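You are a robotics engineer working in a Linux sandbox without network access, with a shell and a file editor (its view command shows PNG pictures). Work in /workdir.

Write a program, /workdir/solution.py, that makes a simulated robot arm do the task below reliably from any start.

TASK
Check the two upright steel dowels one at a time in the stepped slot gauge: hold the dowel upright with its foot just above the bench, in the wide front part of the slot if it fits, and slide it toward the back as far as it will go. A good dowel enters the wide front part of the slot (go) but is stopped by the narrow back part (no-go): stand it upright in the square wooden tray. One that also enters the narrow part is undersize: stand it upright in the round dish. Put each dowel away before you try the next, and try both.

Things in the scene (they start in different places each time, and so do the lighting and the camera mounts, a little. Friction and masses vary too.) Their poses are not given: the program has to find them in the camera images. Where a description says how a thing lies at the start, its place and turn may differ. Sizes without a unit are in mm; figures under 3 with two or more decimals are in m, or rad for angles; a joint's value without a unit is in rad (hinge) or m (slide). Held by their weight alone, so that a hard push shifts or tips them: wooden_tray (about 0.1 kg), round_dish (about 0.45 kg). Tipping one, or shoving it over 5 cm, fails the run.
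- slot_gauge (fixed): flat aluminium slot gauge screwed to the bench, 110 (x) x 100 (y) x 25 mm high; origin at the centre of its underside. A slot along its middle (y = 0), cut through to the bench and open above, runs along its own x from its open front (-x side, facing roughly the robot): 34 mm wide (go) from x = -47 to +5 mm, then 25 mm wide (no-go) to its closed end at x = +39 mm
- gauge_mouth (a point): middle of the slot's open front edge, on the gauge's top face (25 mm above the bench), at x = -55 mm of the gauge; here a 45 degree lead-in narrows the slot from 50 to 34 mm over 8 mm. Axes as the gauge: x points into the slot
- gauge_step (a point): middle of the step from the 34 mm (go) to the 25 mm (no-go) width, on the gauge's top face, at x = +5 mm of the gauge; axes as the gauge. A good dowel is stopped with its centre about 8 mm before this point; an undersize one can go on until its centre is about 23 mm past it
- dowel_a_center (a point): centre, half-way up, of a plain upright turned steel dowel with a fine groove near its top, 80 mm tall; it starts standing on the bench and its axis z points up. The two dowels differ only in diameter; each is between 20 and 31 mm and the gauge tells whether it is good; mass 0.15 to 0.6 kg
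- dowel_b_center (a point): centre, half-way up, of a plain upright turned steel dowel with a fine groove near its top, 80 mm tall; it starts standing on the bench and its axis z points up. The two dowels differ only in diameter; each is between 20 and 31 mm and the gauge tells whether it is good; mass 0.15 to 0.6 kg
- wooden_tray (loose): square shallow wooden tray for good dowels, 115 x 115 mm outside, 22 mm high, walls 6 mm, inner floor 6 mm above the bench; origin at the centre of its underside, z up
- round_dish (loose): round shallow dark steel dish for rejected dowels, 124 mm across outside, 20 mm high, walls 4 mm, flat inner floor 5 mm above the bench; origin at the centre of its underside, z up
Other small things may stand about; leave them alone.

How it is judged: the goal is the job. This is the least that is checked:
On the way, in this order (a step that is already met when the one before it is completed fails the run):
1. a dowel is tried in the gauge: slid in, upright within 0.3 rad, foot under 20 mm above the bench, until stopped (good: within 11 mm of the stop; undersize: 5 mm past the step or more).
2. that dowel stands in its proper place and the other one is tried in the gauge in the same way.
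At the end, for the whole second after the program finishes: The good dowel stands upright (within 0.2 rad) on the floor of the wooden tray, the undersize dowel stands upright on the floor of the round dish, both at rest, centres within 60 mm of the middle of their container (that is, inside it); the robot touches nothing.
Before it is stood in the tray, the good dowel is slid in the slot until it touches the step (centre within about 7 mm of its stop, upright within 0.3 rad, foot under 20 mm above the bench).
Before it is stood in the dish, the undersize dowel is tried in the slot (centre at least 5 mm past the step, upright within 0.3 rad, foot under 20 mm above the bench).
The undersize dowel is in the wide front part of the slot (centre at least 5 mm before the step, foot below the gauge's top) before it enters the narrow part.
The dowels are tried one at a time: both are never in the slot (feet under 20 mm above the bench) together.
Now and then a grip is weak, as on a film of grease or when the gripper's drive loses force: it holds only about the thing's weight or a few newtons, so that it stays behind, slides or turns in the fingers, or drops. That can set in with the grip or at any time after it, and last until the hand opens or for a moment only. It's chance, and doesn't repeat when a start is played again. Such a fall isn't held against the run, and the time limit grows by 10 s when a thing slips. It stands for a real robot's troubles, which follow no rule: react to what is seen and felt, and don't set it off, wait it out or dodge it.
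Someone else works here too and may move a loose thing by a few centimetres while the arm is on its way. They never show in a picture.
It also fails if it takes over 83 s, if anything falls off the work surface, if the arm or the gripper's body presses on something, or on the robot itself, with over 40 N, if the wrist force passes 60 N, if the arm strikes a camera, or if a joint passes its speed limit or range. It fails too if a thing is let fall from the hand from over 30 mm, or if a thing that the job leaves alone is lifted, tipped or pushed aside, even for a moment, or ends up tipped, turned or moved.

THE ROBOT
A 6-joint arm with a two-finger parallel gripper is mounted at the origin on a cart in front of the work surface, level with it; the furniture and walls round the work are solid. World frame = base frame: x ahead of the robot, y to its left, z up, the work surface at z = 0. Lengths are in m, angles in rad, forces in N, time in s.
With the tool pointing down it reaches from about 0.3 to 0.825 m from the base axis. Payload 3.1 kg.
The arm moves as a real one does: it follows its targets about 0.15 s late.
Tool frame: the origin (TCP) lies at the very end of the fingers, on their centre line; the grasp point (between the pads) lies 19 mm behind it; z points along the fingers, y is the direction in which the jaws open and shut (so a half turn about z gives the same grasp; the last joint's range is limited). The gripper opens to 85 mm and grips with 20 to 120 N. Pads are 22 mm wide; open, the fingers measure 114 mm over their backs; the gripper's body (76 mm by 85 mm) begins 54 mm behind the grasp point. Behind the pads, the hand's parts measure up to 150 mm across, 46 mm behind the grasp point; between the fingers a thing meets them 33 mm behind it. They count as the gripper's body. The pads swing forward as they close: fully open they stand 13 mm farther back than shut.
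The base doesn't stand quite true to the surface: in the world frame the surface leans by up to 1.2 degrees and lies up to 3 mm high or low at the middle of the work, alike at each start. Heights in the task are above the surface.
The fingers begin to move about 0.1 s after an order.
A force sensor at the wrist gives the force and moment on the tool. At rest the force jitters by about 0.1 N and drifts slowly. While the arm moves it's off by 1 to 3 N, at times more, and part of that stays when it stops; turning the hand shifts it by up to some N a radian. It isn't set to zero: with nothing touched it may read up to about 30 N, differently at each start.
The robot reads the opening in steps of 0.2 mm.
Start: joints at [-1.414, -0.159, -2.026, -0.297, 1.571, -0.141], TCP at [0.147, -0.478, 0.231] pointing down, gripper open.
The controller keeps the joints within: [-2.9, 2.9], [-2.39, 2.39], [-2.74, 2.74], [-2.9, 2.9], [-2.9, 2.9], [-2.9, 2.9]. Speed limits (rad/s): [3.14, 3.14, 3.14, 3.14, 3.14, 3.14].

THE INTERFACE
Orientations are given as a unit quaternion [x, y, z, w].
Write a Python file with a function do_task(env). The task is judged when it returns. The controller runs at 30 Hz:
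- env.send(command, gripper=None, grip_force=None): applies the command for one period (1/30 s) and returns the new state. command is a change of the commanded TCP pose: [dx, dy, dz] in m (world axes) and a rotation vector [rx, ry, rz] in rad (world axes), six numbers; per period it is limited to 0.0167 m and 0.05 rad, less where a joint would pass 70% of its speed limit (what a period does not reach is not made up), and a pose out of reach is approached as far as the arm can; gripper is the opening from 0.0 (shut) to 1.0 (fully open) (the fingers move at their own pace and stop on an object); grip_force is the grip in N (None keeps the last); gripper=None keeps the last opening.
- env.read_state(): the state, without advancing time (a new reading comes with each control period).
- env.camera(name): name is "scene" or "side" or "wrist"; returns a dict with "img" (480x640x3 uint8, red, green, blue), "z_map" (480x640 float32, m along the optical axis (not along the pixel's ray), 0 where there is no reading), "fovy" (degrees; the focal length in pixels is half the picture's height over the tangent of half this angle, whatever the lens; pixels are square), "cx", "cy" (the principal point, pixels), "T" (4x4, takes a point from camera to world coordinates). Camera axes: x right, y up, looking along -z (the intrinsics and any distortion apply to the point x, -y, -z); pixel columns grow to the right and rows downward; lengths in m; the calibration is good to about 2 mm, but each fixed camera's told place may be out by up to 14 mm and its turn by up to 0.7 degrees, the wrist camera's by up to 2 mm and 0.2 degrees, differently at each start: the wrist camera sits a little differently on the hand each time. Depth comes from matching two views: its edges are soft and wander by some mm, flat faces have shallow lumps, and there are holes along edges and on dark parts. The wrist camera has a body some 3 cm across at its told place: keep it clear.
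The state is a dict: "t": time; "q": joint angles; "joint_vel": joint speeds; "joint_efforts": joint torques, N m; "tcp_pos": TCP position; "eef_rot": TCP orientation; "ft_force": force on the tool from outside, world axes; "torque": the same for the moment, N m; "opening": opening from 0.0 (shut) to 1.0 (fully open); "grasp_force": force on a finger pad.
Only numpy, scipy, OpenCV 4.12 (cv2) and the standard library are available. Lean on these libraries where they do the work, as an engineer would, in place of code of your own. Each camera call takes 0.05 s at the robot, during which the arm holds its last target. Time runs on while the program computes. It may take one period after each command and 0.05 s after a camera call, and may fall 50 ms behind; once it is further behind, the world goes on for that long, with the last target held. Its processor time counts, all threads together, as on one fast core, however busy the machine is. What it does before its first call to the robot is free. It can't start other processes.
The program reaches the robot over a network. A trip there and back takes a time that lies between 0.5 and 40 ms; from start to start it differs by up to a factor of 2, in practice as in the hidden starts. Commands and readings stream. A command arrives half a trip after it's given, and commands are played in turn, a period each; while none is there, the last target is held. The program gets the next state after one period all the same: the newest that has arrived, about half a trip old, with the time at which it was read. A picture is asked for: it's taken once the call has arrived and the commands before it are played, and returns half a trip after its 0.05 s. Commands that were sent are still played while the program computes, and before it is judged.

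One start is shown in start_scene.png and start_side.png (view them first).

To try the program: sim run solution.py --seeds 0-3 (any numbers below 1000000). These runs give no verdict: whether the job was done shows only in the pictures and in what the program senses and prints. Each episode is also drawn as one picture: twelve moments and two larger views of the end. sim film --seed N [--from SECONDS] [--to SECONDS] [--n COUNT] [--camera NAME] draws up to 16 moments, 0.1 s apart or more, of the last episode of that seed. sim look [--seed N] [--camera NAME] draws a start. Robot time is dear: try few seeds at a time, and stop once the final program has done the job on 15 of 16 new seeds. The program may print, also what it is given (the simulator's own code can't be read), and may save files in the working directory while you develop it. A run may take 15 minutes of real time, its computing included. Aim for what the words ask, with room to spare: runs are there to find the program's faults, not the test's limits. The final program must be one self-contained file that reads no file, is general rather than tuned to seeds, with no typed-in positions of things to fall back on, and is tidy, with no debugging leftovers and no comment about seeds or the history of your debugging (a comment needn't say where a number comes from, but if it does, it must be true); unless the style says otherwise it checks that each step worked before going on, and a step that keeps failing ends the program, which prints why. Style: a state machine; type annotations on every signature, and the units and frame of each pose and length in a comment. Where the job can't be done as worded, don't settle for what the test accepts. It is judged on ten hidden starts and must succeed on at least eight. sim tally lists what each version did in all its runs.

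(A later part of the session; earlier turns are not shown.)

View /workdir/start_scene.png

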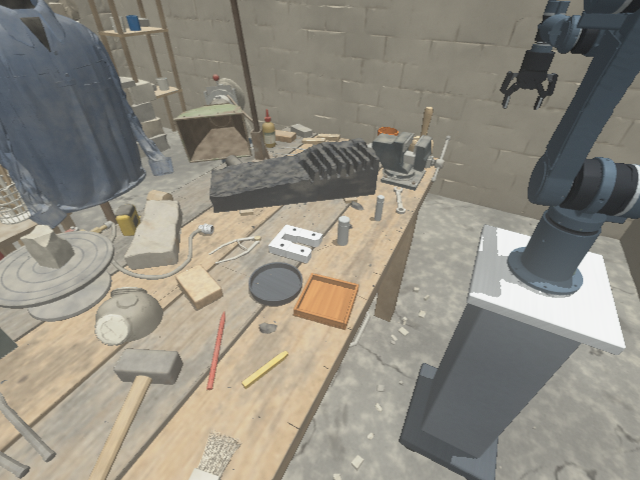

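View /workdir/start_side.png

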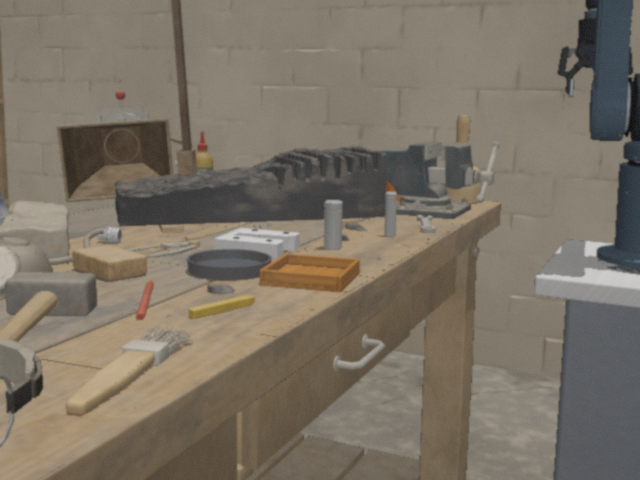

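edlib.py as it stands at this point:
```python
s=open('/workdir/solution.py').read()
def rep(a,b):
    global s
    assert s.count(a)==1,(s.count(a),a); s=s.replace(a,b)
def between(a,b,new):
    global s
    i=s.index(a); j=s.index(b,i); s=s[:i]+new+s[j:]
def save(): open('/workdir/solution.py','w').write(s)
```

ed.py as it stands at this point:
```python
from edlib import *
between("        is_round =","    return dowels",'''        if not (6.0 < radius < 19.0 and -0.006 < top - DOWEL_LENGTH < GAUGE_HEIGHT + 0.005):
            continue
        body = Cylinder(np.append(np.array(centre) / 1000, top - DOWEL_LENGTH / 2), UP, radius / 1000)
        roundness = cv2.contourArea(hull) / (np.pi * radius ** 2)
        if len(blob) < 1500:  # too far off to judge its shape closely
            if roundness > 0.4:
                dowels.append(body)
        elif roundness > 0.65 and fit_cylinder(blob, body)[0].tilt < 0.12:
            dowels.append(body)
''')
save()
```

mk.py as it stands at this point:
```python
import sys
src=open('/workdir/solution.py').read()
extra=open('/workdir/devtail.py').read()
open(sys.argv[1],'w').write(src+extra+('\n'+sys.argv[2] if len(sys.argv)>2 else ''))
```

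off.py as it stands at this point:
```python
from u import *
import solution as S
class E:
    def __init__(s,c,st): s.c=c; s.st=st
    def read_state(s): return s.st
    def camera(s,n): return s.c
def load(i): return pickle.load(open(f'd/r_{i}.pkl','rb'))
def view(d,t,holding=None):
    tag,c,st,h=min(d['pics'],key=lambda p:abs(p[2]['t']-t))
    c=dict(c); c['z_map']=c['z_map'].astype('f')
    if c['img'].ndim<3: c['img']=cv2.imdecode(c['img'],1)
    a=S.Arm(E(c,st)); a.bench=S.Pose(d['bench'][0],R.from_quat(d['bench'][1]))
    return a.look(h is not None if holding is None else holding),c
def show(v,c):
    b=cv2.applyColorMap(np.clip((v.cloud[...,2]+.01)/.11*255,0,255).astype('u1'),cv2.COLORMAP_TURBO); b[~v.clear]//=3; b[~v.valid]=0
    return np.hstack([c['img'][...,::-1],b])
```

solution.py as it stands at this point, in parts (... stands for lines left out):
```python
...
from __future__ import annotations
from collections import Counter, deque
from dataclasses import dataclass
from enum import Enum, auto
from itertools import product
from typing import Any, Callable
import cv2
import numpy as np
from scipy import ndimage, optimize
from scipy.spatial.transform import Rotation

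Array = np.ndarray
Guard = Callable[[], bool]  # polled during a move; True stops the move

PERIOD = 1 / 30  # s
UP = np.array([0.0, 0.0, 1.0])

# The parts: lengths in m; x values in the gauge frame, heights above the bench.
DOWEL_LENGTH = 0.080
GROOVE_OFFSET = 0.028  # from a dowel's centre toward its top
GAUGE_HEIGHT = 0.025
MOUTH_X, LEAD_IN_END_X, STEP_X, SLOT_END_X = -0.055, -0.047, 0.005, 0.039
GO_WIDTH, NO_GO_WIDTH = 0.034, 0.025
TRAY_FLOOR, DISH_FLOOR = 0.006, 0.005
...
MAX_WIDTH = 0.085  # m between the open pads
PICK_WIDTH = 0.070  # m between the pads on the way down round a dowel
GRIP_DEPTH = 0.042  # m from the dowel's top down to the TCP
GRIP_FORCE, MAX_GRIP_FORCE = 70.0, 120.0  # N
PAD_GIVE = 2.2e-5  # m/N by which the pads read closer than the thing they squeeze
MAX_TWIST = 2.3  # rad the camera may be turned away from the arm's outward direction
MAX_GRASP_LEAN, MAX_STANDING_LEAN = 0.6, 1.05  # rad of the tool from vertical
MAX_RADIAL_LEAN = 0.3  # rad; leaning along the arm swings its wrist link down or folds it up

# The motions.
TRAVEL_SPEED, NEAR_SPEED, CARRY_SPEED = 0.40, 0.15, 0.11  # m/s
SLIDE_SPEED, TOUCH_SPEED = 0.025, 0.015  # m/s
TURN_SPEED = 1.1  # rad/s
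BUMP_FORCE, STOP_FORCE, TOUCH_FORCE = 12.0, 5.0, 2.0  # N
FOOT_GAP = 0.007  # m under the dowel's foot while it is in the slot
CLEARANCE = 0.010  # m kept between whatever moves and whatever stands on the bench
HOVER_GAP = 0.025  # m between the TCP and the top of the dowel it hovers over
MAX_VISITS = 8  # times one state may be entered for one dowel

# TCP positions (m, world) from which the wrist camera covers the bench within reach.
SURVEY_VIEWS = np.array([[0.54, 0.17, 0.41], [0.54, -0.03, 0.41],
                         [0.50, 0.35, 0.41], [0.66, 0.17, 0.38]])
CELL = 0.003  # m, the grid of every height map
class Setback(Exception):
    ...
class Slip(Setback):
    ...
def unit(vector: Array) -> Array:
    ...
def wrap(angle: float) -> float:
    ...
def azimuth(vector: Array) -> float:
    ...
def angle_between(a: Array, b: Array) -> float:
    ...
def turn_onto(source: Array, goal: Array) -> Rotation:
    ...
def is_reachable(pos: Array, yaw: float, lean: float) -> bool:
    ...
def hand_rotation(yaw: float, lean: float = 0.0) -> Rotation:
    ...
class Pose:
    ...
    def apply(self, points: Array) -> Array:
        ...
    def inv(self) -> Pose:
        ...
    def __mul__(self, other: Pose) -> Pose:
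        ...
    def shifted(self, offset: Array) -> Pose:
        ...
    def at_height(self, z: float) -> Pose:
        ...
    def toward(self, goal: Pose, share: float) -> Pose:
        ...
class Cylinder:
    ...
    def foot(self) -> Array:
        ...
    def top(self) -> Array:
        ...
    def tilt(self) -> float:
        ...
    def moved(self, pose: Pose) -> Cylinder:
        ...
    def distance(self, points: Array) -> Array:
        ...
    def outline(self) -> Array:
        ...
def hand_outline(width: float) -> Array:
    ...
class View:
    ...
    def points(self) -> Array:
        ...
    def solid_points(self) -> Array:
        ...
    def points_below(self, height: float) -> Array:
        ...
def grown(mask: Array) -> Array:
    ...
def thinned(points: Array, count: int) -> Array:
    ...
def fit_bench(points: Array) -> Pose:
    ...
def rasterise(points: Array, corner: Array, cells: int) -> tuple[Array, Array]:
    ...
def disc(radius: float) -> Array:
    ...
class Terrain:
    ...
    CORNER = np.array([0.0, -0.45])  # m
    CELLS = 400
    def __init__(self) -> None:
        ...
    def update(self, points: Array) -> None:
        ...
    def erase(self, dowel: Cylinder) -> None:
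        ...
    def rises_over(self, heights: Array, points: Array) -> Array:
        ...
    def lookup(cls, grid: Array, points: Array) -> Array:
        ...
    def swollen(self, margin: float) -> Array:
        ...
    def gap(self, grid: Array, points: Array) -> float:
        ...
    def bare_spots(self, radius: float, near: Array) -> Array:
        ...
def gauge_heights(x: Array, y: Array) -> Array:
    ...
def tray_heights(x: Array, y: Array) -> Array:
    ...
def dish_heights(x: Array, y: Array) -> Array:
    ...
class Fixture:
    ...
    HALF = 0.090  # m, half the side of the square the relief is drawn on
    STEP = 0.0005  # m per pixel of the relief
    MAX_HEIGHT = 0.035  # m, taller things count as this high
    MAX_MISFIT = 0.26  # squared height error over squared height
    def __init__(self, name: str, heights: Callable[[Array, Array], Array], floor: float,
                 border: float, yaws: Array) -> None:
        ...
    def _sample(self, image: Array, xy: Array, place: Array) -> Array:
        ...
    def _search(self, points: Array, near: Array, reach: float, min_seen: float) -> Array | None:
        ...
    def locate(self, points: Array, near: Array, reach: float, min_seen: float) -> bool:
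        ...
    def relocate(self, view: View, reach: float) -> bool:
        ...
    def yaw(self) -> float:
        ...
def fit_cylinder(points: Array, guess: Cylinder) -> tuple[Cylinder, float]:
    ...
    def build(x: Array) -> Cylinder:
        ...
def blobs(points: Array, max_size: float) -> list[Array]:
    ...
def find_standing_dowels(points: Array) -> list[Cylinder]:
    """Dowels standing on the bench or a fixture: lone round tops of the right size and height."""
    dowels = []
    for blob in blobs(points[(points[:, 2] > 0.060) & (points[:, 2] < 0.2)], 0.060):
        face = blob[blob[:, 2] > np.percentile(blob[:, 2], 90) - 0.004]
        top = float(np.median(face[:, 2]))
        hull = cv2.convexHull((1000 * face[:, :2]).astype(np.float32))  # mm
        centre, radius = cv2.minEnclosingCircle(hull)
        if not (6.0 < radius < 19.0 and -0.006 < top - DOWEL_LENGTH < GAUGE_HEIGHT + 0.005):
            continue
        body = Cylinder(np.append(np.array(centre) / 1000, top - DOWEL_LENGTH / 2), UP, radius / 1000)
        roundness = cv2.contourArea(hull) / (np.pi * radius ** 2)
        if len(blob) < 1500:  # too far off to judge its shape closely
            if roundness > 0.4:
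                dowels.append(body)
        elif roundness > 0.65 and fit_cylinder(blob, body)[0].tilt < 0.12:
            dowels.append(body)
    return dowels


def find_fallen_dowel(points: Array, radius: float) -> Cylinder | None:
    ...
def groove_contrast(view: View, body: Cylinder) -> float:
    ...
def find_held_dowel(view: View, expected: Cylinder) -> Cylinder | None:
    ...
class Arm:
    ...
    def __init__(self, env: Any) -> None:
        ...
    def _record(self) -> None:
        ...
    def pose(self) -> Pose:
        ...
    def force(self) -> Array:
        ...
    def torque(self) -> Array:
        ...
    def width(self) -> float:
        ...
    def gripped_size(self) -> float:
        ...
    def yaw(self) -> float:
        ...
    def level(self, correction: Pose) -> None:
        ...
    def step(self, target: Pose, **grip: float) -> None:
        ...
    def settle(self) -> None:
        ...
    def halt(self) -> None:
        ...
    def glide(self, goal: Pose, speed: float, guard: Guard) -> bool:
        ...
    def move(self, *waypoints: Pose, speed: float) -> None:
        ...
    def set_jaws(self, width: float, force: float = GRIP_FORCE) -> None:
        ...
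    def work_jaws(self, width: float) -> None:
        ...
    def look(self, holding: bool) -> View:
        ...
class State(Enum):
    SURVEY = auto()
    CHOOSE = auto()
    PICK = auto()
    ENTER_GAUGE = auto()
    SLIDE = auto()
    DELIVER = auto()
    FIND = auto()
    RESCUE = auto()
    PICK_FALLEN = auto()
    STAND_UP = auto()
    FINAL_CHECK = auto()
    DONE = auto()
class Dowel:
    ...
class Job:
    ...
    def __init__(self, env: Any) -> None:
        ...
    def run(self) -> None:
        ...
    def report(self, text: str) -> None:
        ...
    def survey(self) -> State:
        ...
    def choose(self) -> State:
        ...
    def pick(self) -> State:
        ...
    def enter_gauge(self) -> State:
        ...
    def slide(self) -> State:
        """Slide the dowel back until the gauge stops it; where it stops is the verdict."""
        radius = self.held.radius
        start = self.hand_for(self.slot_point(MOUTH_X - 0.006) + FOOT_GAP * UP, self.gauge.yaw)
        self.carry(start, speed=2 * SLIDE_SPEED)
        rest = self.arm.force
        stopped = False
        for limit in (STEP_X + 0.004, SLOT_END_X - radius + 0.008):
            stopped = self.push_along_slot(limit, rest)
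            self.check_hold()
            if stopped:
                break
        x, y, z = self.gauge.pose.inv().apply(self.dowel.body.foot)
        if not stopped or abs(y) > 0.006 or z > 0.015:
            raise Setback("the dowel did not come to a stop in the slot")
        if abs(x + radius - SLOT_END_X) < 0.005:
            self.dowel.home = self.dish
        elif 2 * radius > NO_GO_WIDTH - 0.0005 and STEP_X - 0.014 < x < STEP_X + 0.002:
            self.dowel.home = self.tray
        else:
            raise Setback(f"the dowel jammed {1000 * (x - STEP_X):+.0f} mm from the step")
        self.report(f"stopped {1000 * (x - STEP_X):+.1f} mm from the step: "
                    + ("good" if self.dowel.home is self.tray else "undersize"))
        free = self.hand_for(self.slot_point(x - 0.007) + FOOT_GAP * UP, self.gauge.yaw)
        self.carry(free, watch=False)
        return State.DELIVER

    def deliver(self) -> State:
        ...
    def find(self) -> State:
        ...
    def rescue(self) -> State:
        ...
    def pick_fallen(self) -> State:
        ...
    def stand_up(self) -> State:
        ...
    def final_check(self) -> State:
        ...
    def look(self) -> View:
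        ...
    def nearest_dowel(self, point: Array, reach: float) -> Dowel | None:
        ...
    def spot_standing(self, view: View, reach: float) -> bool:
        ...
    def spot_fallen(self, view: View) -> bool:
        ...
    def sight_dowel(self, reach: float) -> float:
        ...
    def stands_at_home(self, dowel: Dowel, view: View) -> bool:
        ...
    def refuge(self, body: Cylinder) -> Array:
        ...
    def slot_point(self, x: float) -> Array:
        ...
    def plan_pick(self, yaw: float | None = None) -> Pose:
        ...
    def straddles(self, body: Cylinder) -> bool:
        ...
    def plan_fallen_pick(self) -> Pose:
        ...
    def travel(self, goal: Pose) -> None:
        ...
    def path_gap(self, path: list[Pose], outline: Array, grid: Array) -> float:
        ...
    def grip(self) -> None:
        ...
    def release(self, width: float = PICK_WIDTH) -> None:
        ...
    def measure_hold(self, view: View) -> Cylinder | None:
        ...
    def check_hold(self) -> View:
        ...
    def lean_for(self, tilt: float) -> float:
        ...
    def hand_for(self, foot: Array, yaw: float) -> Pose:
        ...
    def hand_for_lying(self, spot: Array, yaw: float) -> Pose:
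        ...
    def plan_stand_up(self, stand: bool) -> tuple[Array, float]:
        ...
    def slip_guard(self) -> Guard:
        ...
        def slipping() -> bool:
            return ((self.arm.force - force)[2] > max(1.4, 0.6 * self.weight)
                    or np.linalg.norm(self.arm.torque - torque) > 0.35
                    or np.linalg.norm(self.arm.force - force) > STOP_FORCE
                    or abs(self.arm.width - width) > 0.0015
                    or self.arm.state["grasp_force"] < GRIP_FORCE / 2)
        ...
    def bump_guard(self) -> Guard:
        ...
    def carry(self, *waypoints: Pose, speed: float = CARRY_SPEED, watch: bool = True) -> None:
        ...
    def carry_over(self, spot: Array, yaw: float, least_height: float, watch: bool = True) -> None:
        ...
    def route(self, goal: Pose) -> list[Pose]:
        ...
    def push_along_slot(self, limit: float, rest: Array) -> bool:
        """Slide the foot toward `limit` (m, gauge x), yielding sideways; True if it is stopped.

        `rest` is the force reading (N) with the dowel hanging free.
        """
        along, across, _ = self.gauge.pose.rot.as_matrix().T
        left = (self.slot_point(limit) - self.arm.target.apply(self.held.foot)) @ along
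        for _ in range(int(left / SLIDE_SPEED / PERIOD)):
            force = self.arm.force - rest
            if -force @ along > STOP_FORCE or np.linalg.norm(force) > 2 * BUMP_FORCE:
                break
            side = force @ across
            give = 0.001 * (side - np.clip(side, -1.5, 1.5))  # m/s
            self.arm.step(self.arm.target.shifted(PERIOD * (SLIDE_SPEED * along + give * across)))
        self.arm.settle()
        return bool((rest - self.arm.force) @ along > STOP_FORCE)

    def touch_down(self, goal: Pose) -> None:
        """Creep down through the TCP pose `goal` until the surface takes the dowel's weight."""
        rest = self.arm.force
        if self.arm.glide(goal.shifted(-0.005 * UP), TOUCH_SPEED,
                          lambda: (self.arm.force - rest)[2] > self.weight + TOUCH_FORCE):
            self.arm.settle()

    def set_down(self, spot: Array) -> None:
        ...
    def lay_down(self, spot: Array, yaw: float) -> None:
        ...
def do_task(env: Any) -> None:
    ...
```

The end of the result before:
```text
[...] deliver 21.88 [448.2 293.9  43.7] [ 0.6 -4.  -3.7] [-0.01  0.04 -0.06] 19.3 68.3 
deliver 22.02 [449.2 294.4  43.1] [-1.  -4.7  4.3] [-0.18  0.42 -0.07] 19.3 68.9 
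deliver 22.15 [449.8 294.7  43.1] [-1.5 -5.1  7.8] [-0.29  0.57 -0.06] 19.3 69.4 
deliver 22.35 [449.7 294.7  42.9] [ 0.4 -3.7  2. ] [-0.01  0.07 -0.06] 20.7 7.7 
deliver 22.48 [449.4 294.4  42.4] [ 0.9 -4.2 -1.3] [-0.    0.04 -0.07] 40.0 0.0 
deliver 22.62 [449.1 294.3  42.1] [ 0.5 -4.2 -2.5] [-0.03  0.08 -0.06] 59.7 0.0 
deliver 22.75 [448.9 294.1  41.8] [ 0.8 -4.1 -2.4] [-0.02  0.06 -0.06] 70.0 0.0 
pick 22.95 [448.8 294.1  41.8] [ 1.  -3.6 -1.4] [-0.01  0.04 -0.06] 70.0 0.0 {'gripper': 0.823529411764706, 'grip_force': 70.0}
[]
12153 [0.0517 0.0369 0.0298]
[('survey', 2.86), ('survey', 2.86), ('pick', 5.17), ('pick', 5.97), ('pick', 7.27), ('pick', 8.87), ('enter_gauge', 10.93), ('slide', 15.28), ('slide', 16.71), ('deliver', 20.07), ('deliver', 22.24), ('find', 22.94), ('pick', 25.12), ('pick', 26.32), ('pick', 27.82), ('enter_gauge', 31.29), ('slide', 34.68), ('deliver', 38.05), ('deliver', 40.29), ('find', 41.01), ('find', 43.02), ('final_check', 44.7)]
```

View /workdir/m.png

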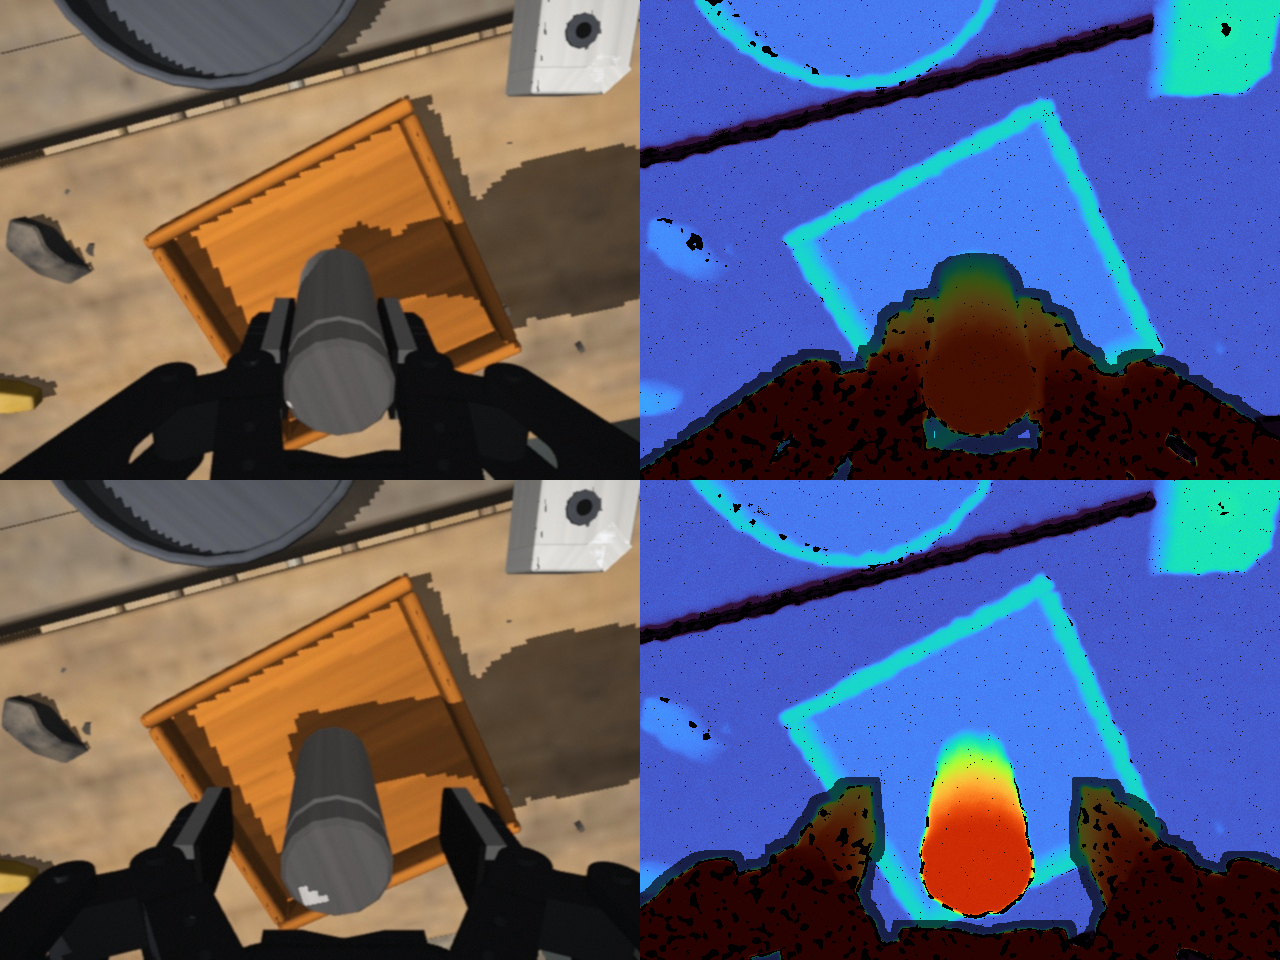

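```bash
cd /workdir; cat > ed.py <<'E'
from edlib import *
rep("(points[:, 2] < 0.2)], 0.060)","(points[:, 2] < 0.2)], 0.085)")
between("        for _ in range(int(left / SLIDE_SPEED","    def touch_down",'''        for _ in range(int(left / SLIDE_SPEED / PERIOD)):
            force = self.arm.wrenches[-1][0] - rest
            if -force @ along > STOP_FORCE or np.linalg.norm(force) > BUMP_FORCE:
                self.arm.step(self.arm.target.shifted(-SLIDE_SPEED * ARM_LAG / 2 * along))
                break
            side = (self.arm.force - rest) @ across
            give = 0.001 * (side - np.clip(side, -1.5, 1.5))  # m/s
            self.arm.step(self.arm.target.shifted(PERIOD * (SLIDE_SPEED * along + give * across)))
        self.arm.settle()
        return bool((rest - self.arm.force) @ along > STOP_FORCE)

''')
rep("PERIOD = 1 / 30  # s\n","PERIOD = 1 / 30  # s\nARM_LAG = 0.15  # s by which the arm trails its targets\n")
rep("12.0, 5.0, 2.0","12.0, 4.0, 2.0")
rep("self.arm.force - force) > STOP_FORCE","self.arm.force - force) > BUMP_FORCE / 2")
rep("for limit in (STEP_X + 0.004, SLOT_END_X - radius + 0.008):","for limit in (STEP_X + 0.004, SLOT_END_X - radius + 0.006, SLOT_END_X - radius + 0.010):")
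save()
E
python3 ed.py
cat >> devtail.py <<'E'

def topple(plan):
    """plan: {gauge x*1000 rounded parity-free key}: pick (which dowel index, yaw, lean) by gauge yaw"""
    orig=Job.enter_gauge; done=[]
    def eg(self):
        which,yaw,lean=plan(self)
        if done or self.dowel is not self.dowels[which]: return orig(self)
        done.append(1); print('INJECT topple',which,yaw,lean)
        spots=self.terrain.bare_spots(.045,self.dowel.body.foot); spot=spots[spots[:,0]>.44][0]
        self.carry_over(spot,yaw,.012,watch=False)
        rot=hand_rotation(yaw,lean); foot=spot+np.array([0,0,.003+self.held.radius*abs(np.sin(lean))])-.02*np.sign(lean)*np.array([np.cos(yaw),np.sin(yaw),0])
        self.carry(Pose(foot-rot.apply(self.held.foot),rot),watch=False)
        self.arm.work_jaws(.06); self.arm.work_jaws(.06)
        self.dowel.body=self.held.moved(self.arm.pose); self.held=None
        self.arm.move(self.arm.target.shifted(.06*UP),speed=.15)
        self.arm.move(Pose(self.arm.target.pos,hand_rotation(yaw)),speed=.15)
        raise Setback('injected')
    Job.enter_gauge=eg
E
python3 mk.py dev.py "topple(lambda j:(1,1.4,-0.55) if j.gauge.yaw>0 else (1,0.0,0.45))"; rm d/r_*; sim run dev.py --seeds 2-3
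```

```text
seed 2: stopped at 83.00 s: out of time (83.0 s, 2.42 s of it while the program computed)
  peaks (forces smoothed over 0.04 s; joint_speed as a share of its limit): {'wrist_N': 12.27, 'joint_speed': 0.62}; upsets: ['dowel_a was moved 19 mm at 4.3 s']
  printed:
      8.7 s  holding a dowel 20.8 mm across, 2.6 N
     16.6 s  stopped +23.9 mm from the step: undersize
     22.8 s  its dowel stands 2 mm from the dish's middle
     27.7 s  holding a dowel 30.1 mm across, 5.2 N
    INJECT topple 1 0.0 0.45
     32.7 s  ENTER_GAUGE: injected
     33.8 s  the dowel has fallen, 1.57 rad from upright (groove -0.067)
     35.0 s  the dowel has fallen, 1.55 rad from upright (groove 3.215)
     39.4 s  PICK_FALLEN: the fingers did not close on a dowel
     41.1 s  the dowel has fallen, 1.58 rad from upright (groove 0.013)
     42.4 s  the dowel has fallen, 1.60 rad from upright (groove 0.051)
     45.4 s  PICK_FALLEN: the fingers did not close on a dowel
     47.1 s  the dowel has fallen, 1.49 rad from upright (groove -0.133)
     47.1 s  PICK_FALLEN: the fingers have no room round the fallen dowel
     48.6 s  the dowel has fallen, 1.57 rad from upright (groove -0.095)
     50.0 s  the dowel has fallen, 1.57 rad from upright (groove -0.075)
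     59.5 s  the dowel has fallen, 1.57 rad from upright (groove 0.003)
     62.0 s  the dowel has fallen, 1.58 rad from upright (groove -0.221)
     75.7 s  holding a dowel 30.1 mm across, 5.4 N
     82.3 s  stopped -7.8 mm from the step: good
seed 3: ran (71.21 s, 1.57 s of it while the program computed)
  peaks (forces smoothed over 0.04 s; joint_speed as a share of its limit): {'wrist_N': 10.52, 'joint_speed': 0.5}; upsets: ['dowel_a was moved 25 mm at 4.0 s']
  printed:
      7.8 s  holding a dowel 30.1 mm across, 3.9 N
     13.7 s  stopped -8.6 mm from the step: good
     20.9 s  its dowel stands 3 mm from the tray's middle
     26.4 s  holding a dowel 20.8 mm across, 1.9 N
    INJECT topple 1 1.4 -0.55
     33.3 s  ENTER_GAUGE: injected
     35.4 s  the dowel has fallen, 1.58 rad from upright (groove -0.079)
     38.4 s  the dowel has fallen, 1.57 rad from upright (groove 0.009)
     51.6 s  holding a dowel 20.8 mm across, 1.9 N
     59.8 s  stopped +23.8 mm from the step: undersize
     67.8 s  its dowel stands 2 mm from the dish's middle
     69.6 s  its dowel stands 4 mm from the tray's middle
     69.6 s  its dowel stands 1 mm from the dish's middle
     69.6 s  both dowels are tried and stand where they belong
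    survey@0.0 choose@2.8 pick@2.8 enter_gauge@7.8 slide@9.7 deliver@14.5 (halt 20.1) find@20.9 choose@20.9 pick@20.9 enter_gauge@26.4 find@33.3 pick_fallen@35.4 stand_up@41.5 (halt 45.3) find@46.1 pick@46.1 enter_gauge@51.6 slide@54.2 deliver@60.5 (halt 61.5) (halt 67.0) find@67.8 choose@67.8 final_check@67.8
    gauge (array([0.593, 0.16 ]), 0.06) [array([0.446, 0.339]), array([0.604, 0.376])]
    /workdir/d/r_0.pkl
seed 2 drawn, picture: /workdir/pics/film_13_2.png
seed 3 drawn, picture: /workdir/pics/film_13_3.png
2 run
```

```bash
cd /workdir; sim film --seed 2 --from 32 --to 48 --n 16 --camera wrist; sim film --seed 3 --from 34 --to 51 --n 16 --camera side; python3 -c "
from off import *
d=load(0); print([(p[0],round(p[2]['t'],2)) for p in d['pics']])
cv2.imwrite('m.png',np.vstack([show(*view(d,t)) for t in (35.4,38.4,41.5)]))"
```

View /workdir/m.png

```text
picture: /workdir/pics/part_0_2.png
picture: /workdir/pics/part_1_3.png
[('survey', 2.83), ('survey', 2.83), ('pick', 5.17), ('pick', 6.3), ('pick', 7.83), ('enter_gauge', 9.7), ('slide', 13.7), ('deliver', 18.05), ('deliver', 20.27), ('find', 20.91), ('pick', 22.93), ('pick', 23.63), ('pick', 24.83), ('pick', 26.38), ('find', 33.36), ('find', 35.42), ('pick_fallen', 38.36), ('pick_fallen', 41.52), ('stand_up', 45.42), ('find', 46.12), ('pick', 48.66), ('pick', 50.09), ('pick', 51.62), ('enter_gauge', 54.16), ('slide', 58.46), ('slide', 59.76), ('deliver', 62.36), ('deliver', 64.93), ('deliver', 67.1), ('find', 67.8), ('final_check', 69.59)]
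```

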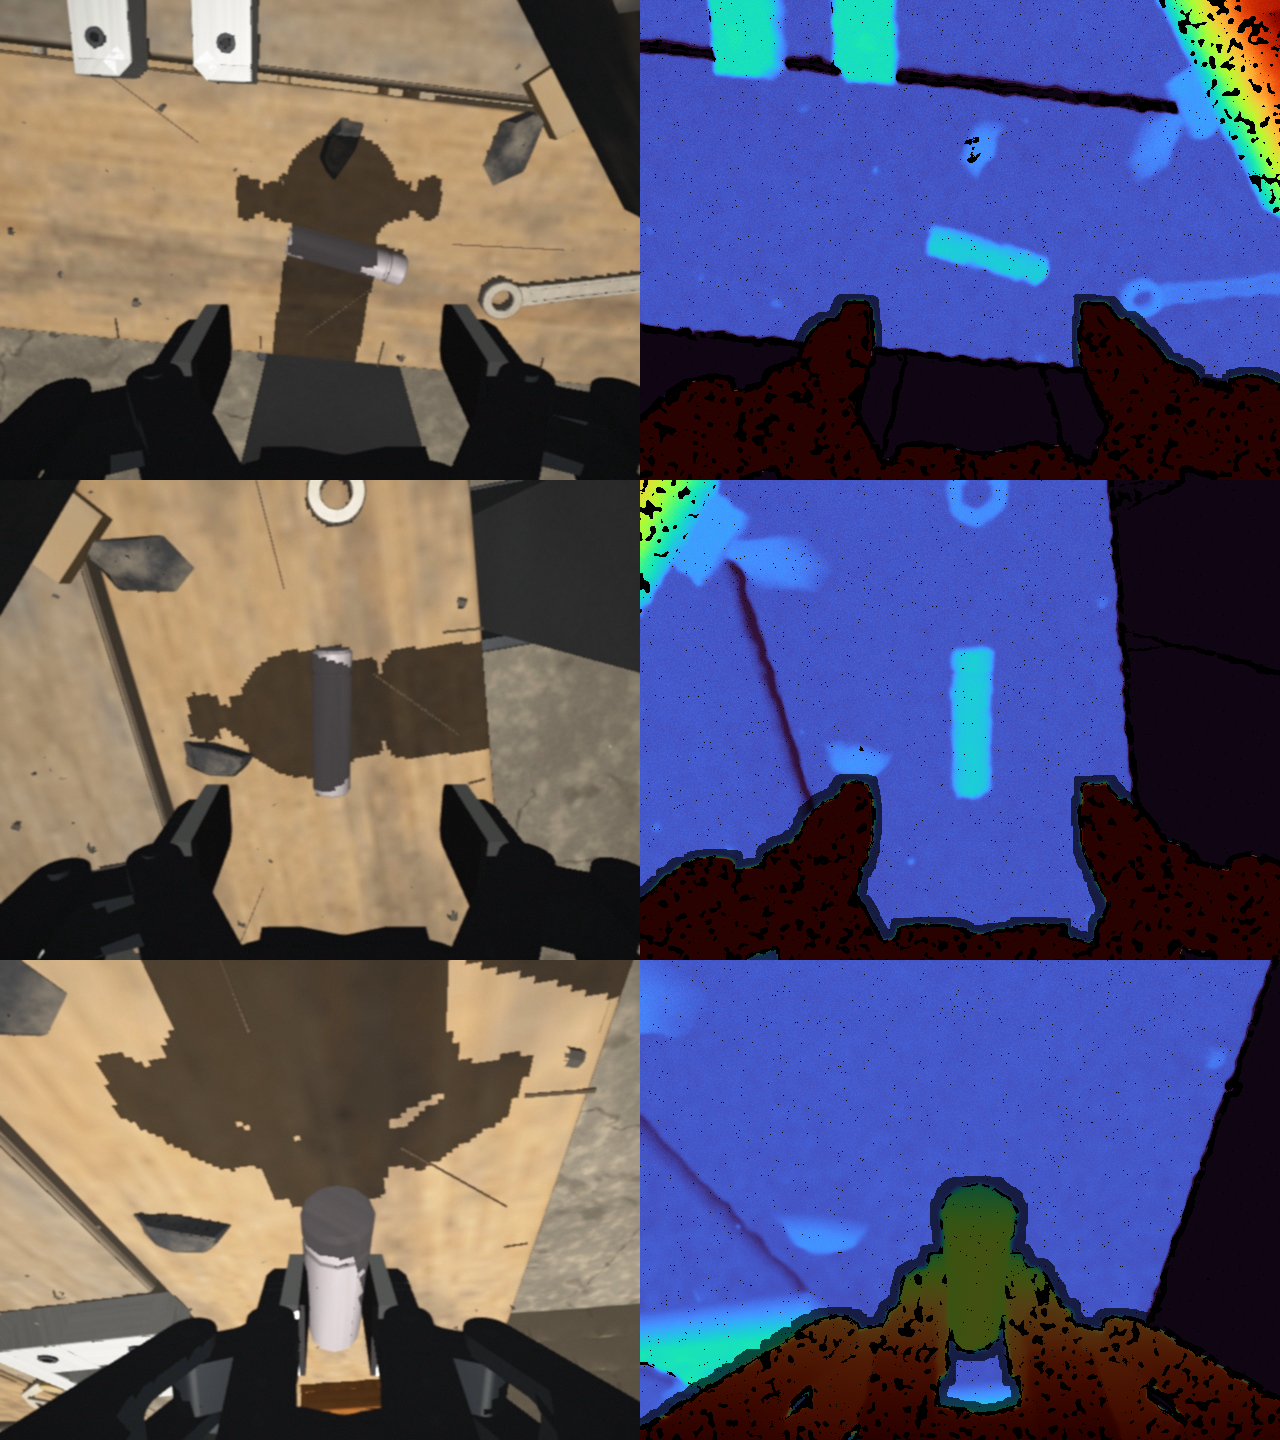

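View /workdir/pics/part_0_2.png

View /workdir/pics/part_1_3.png

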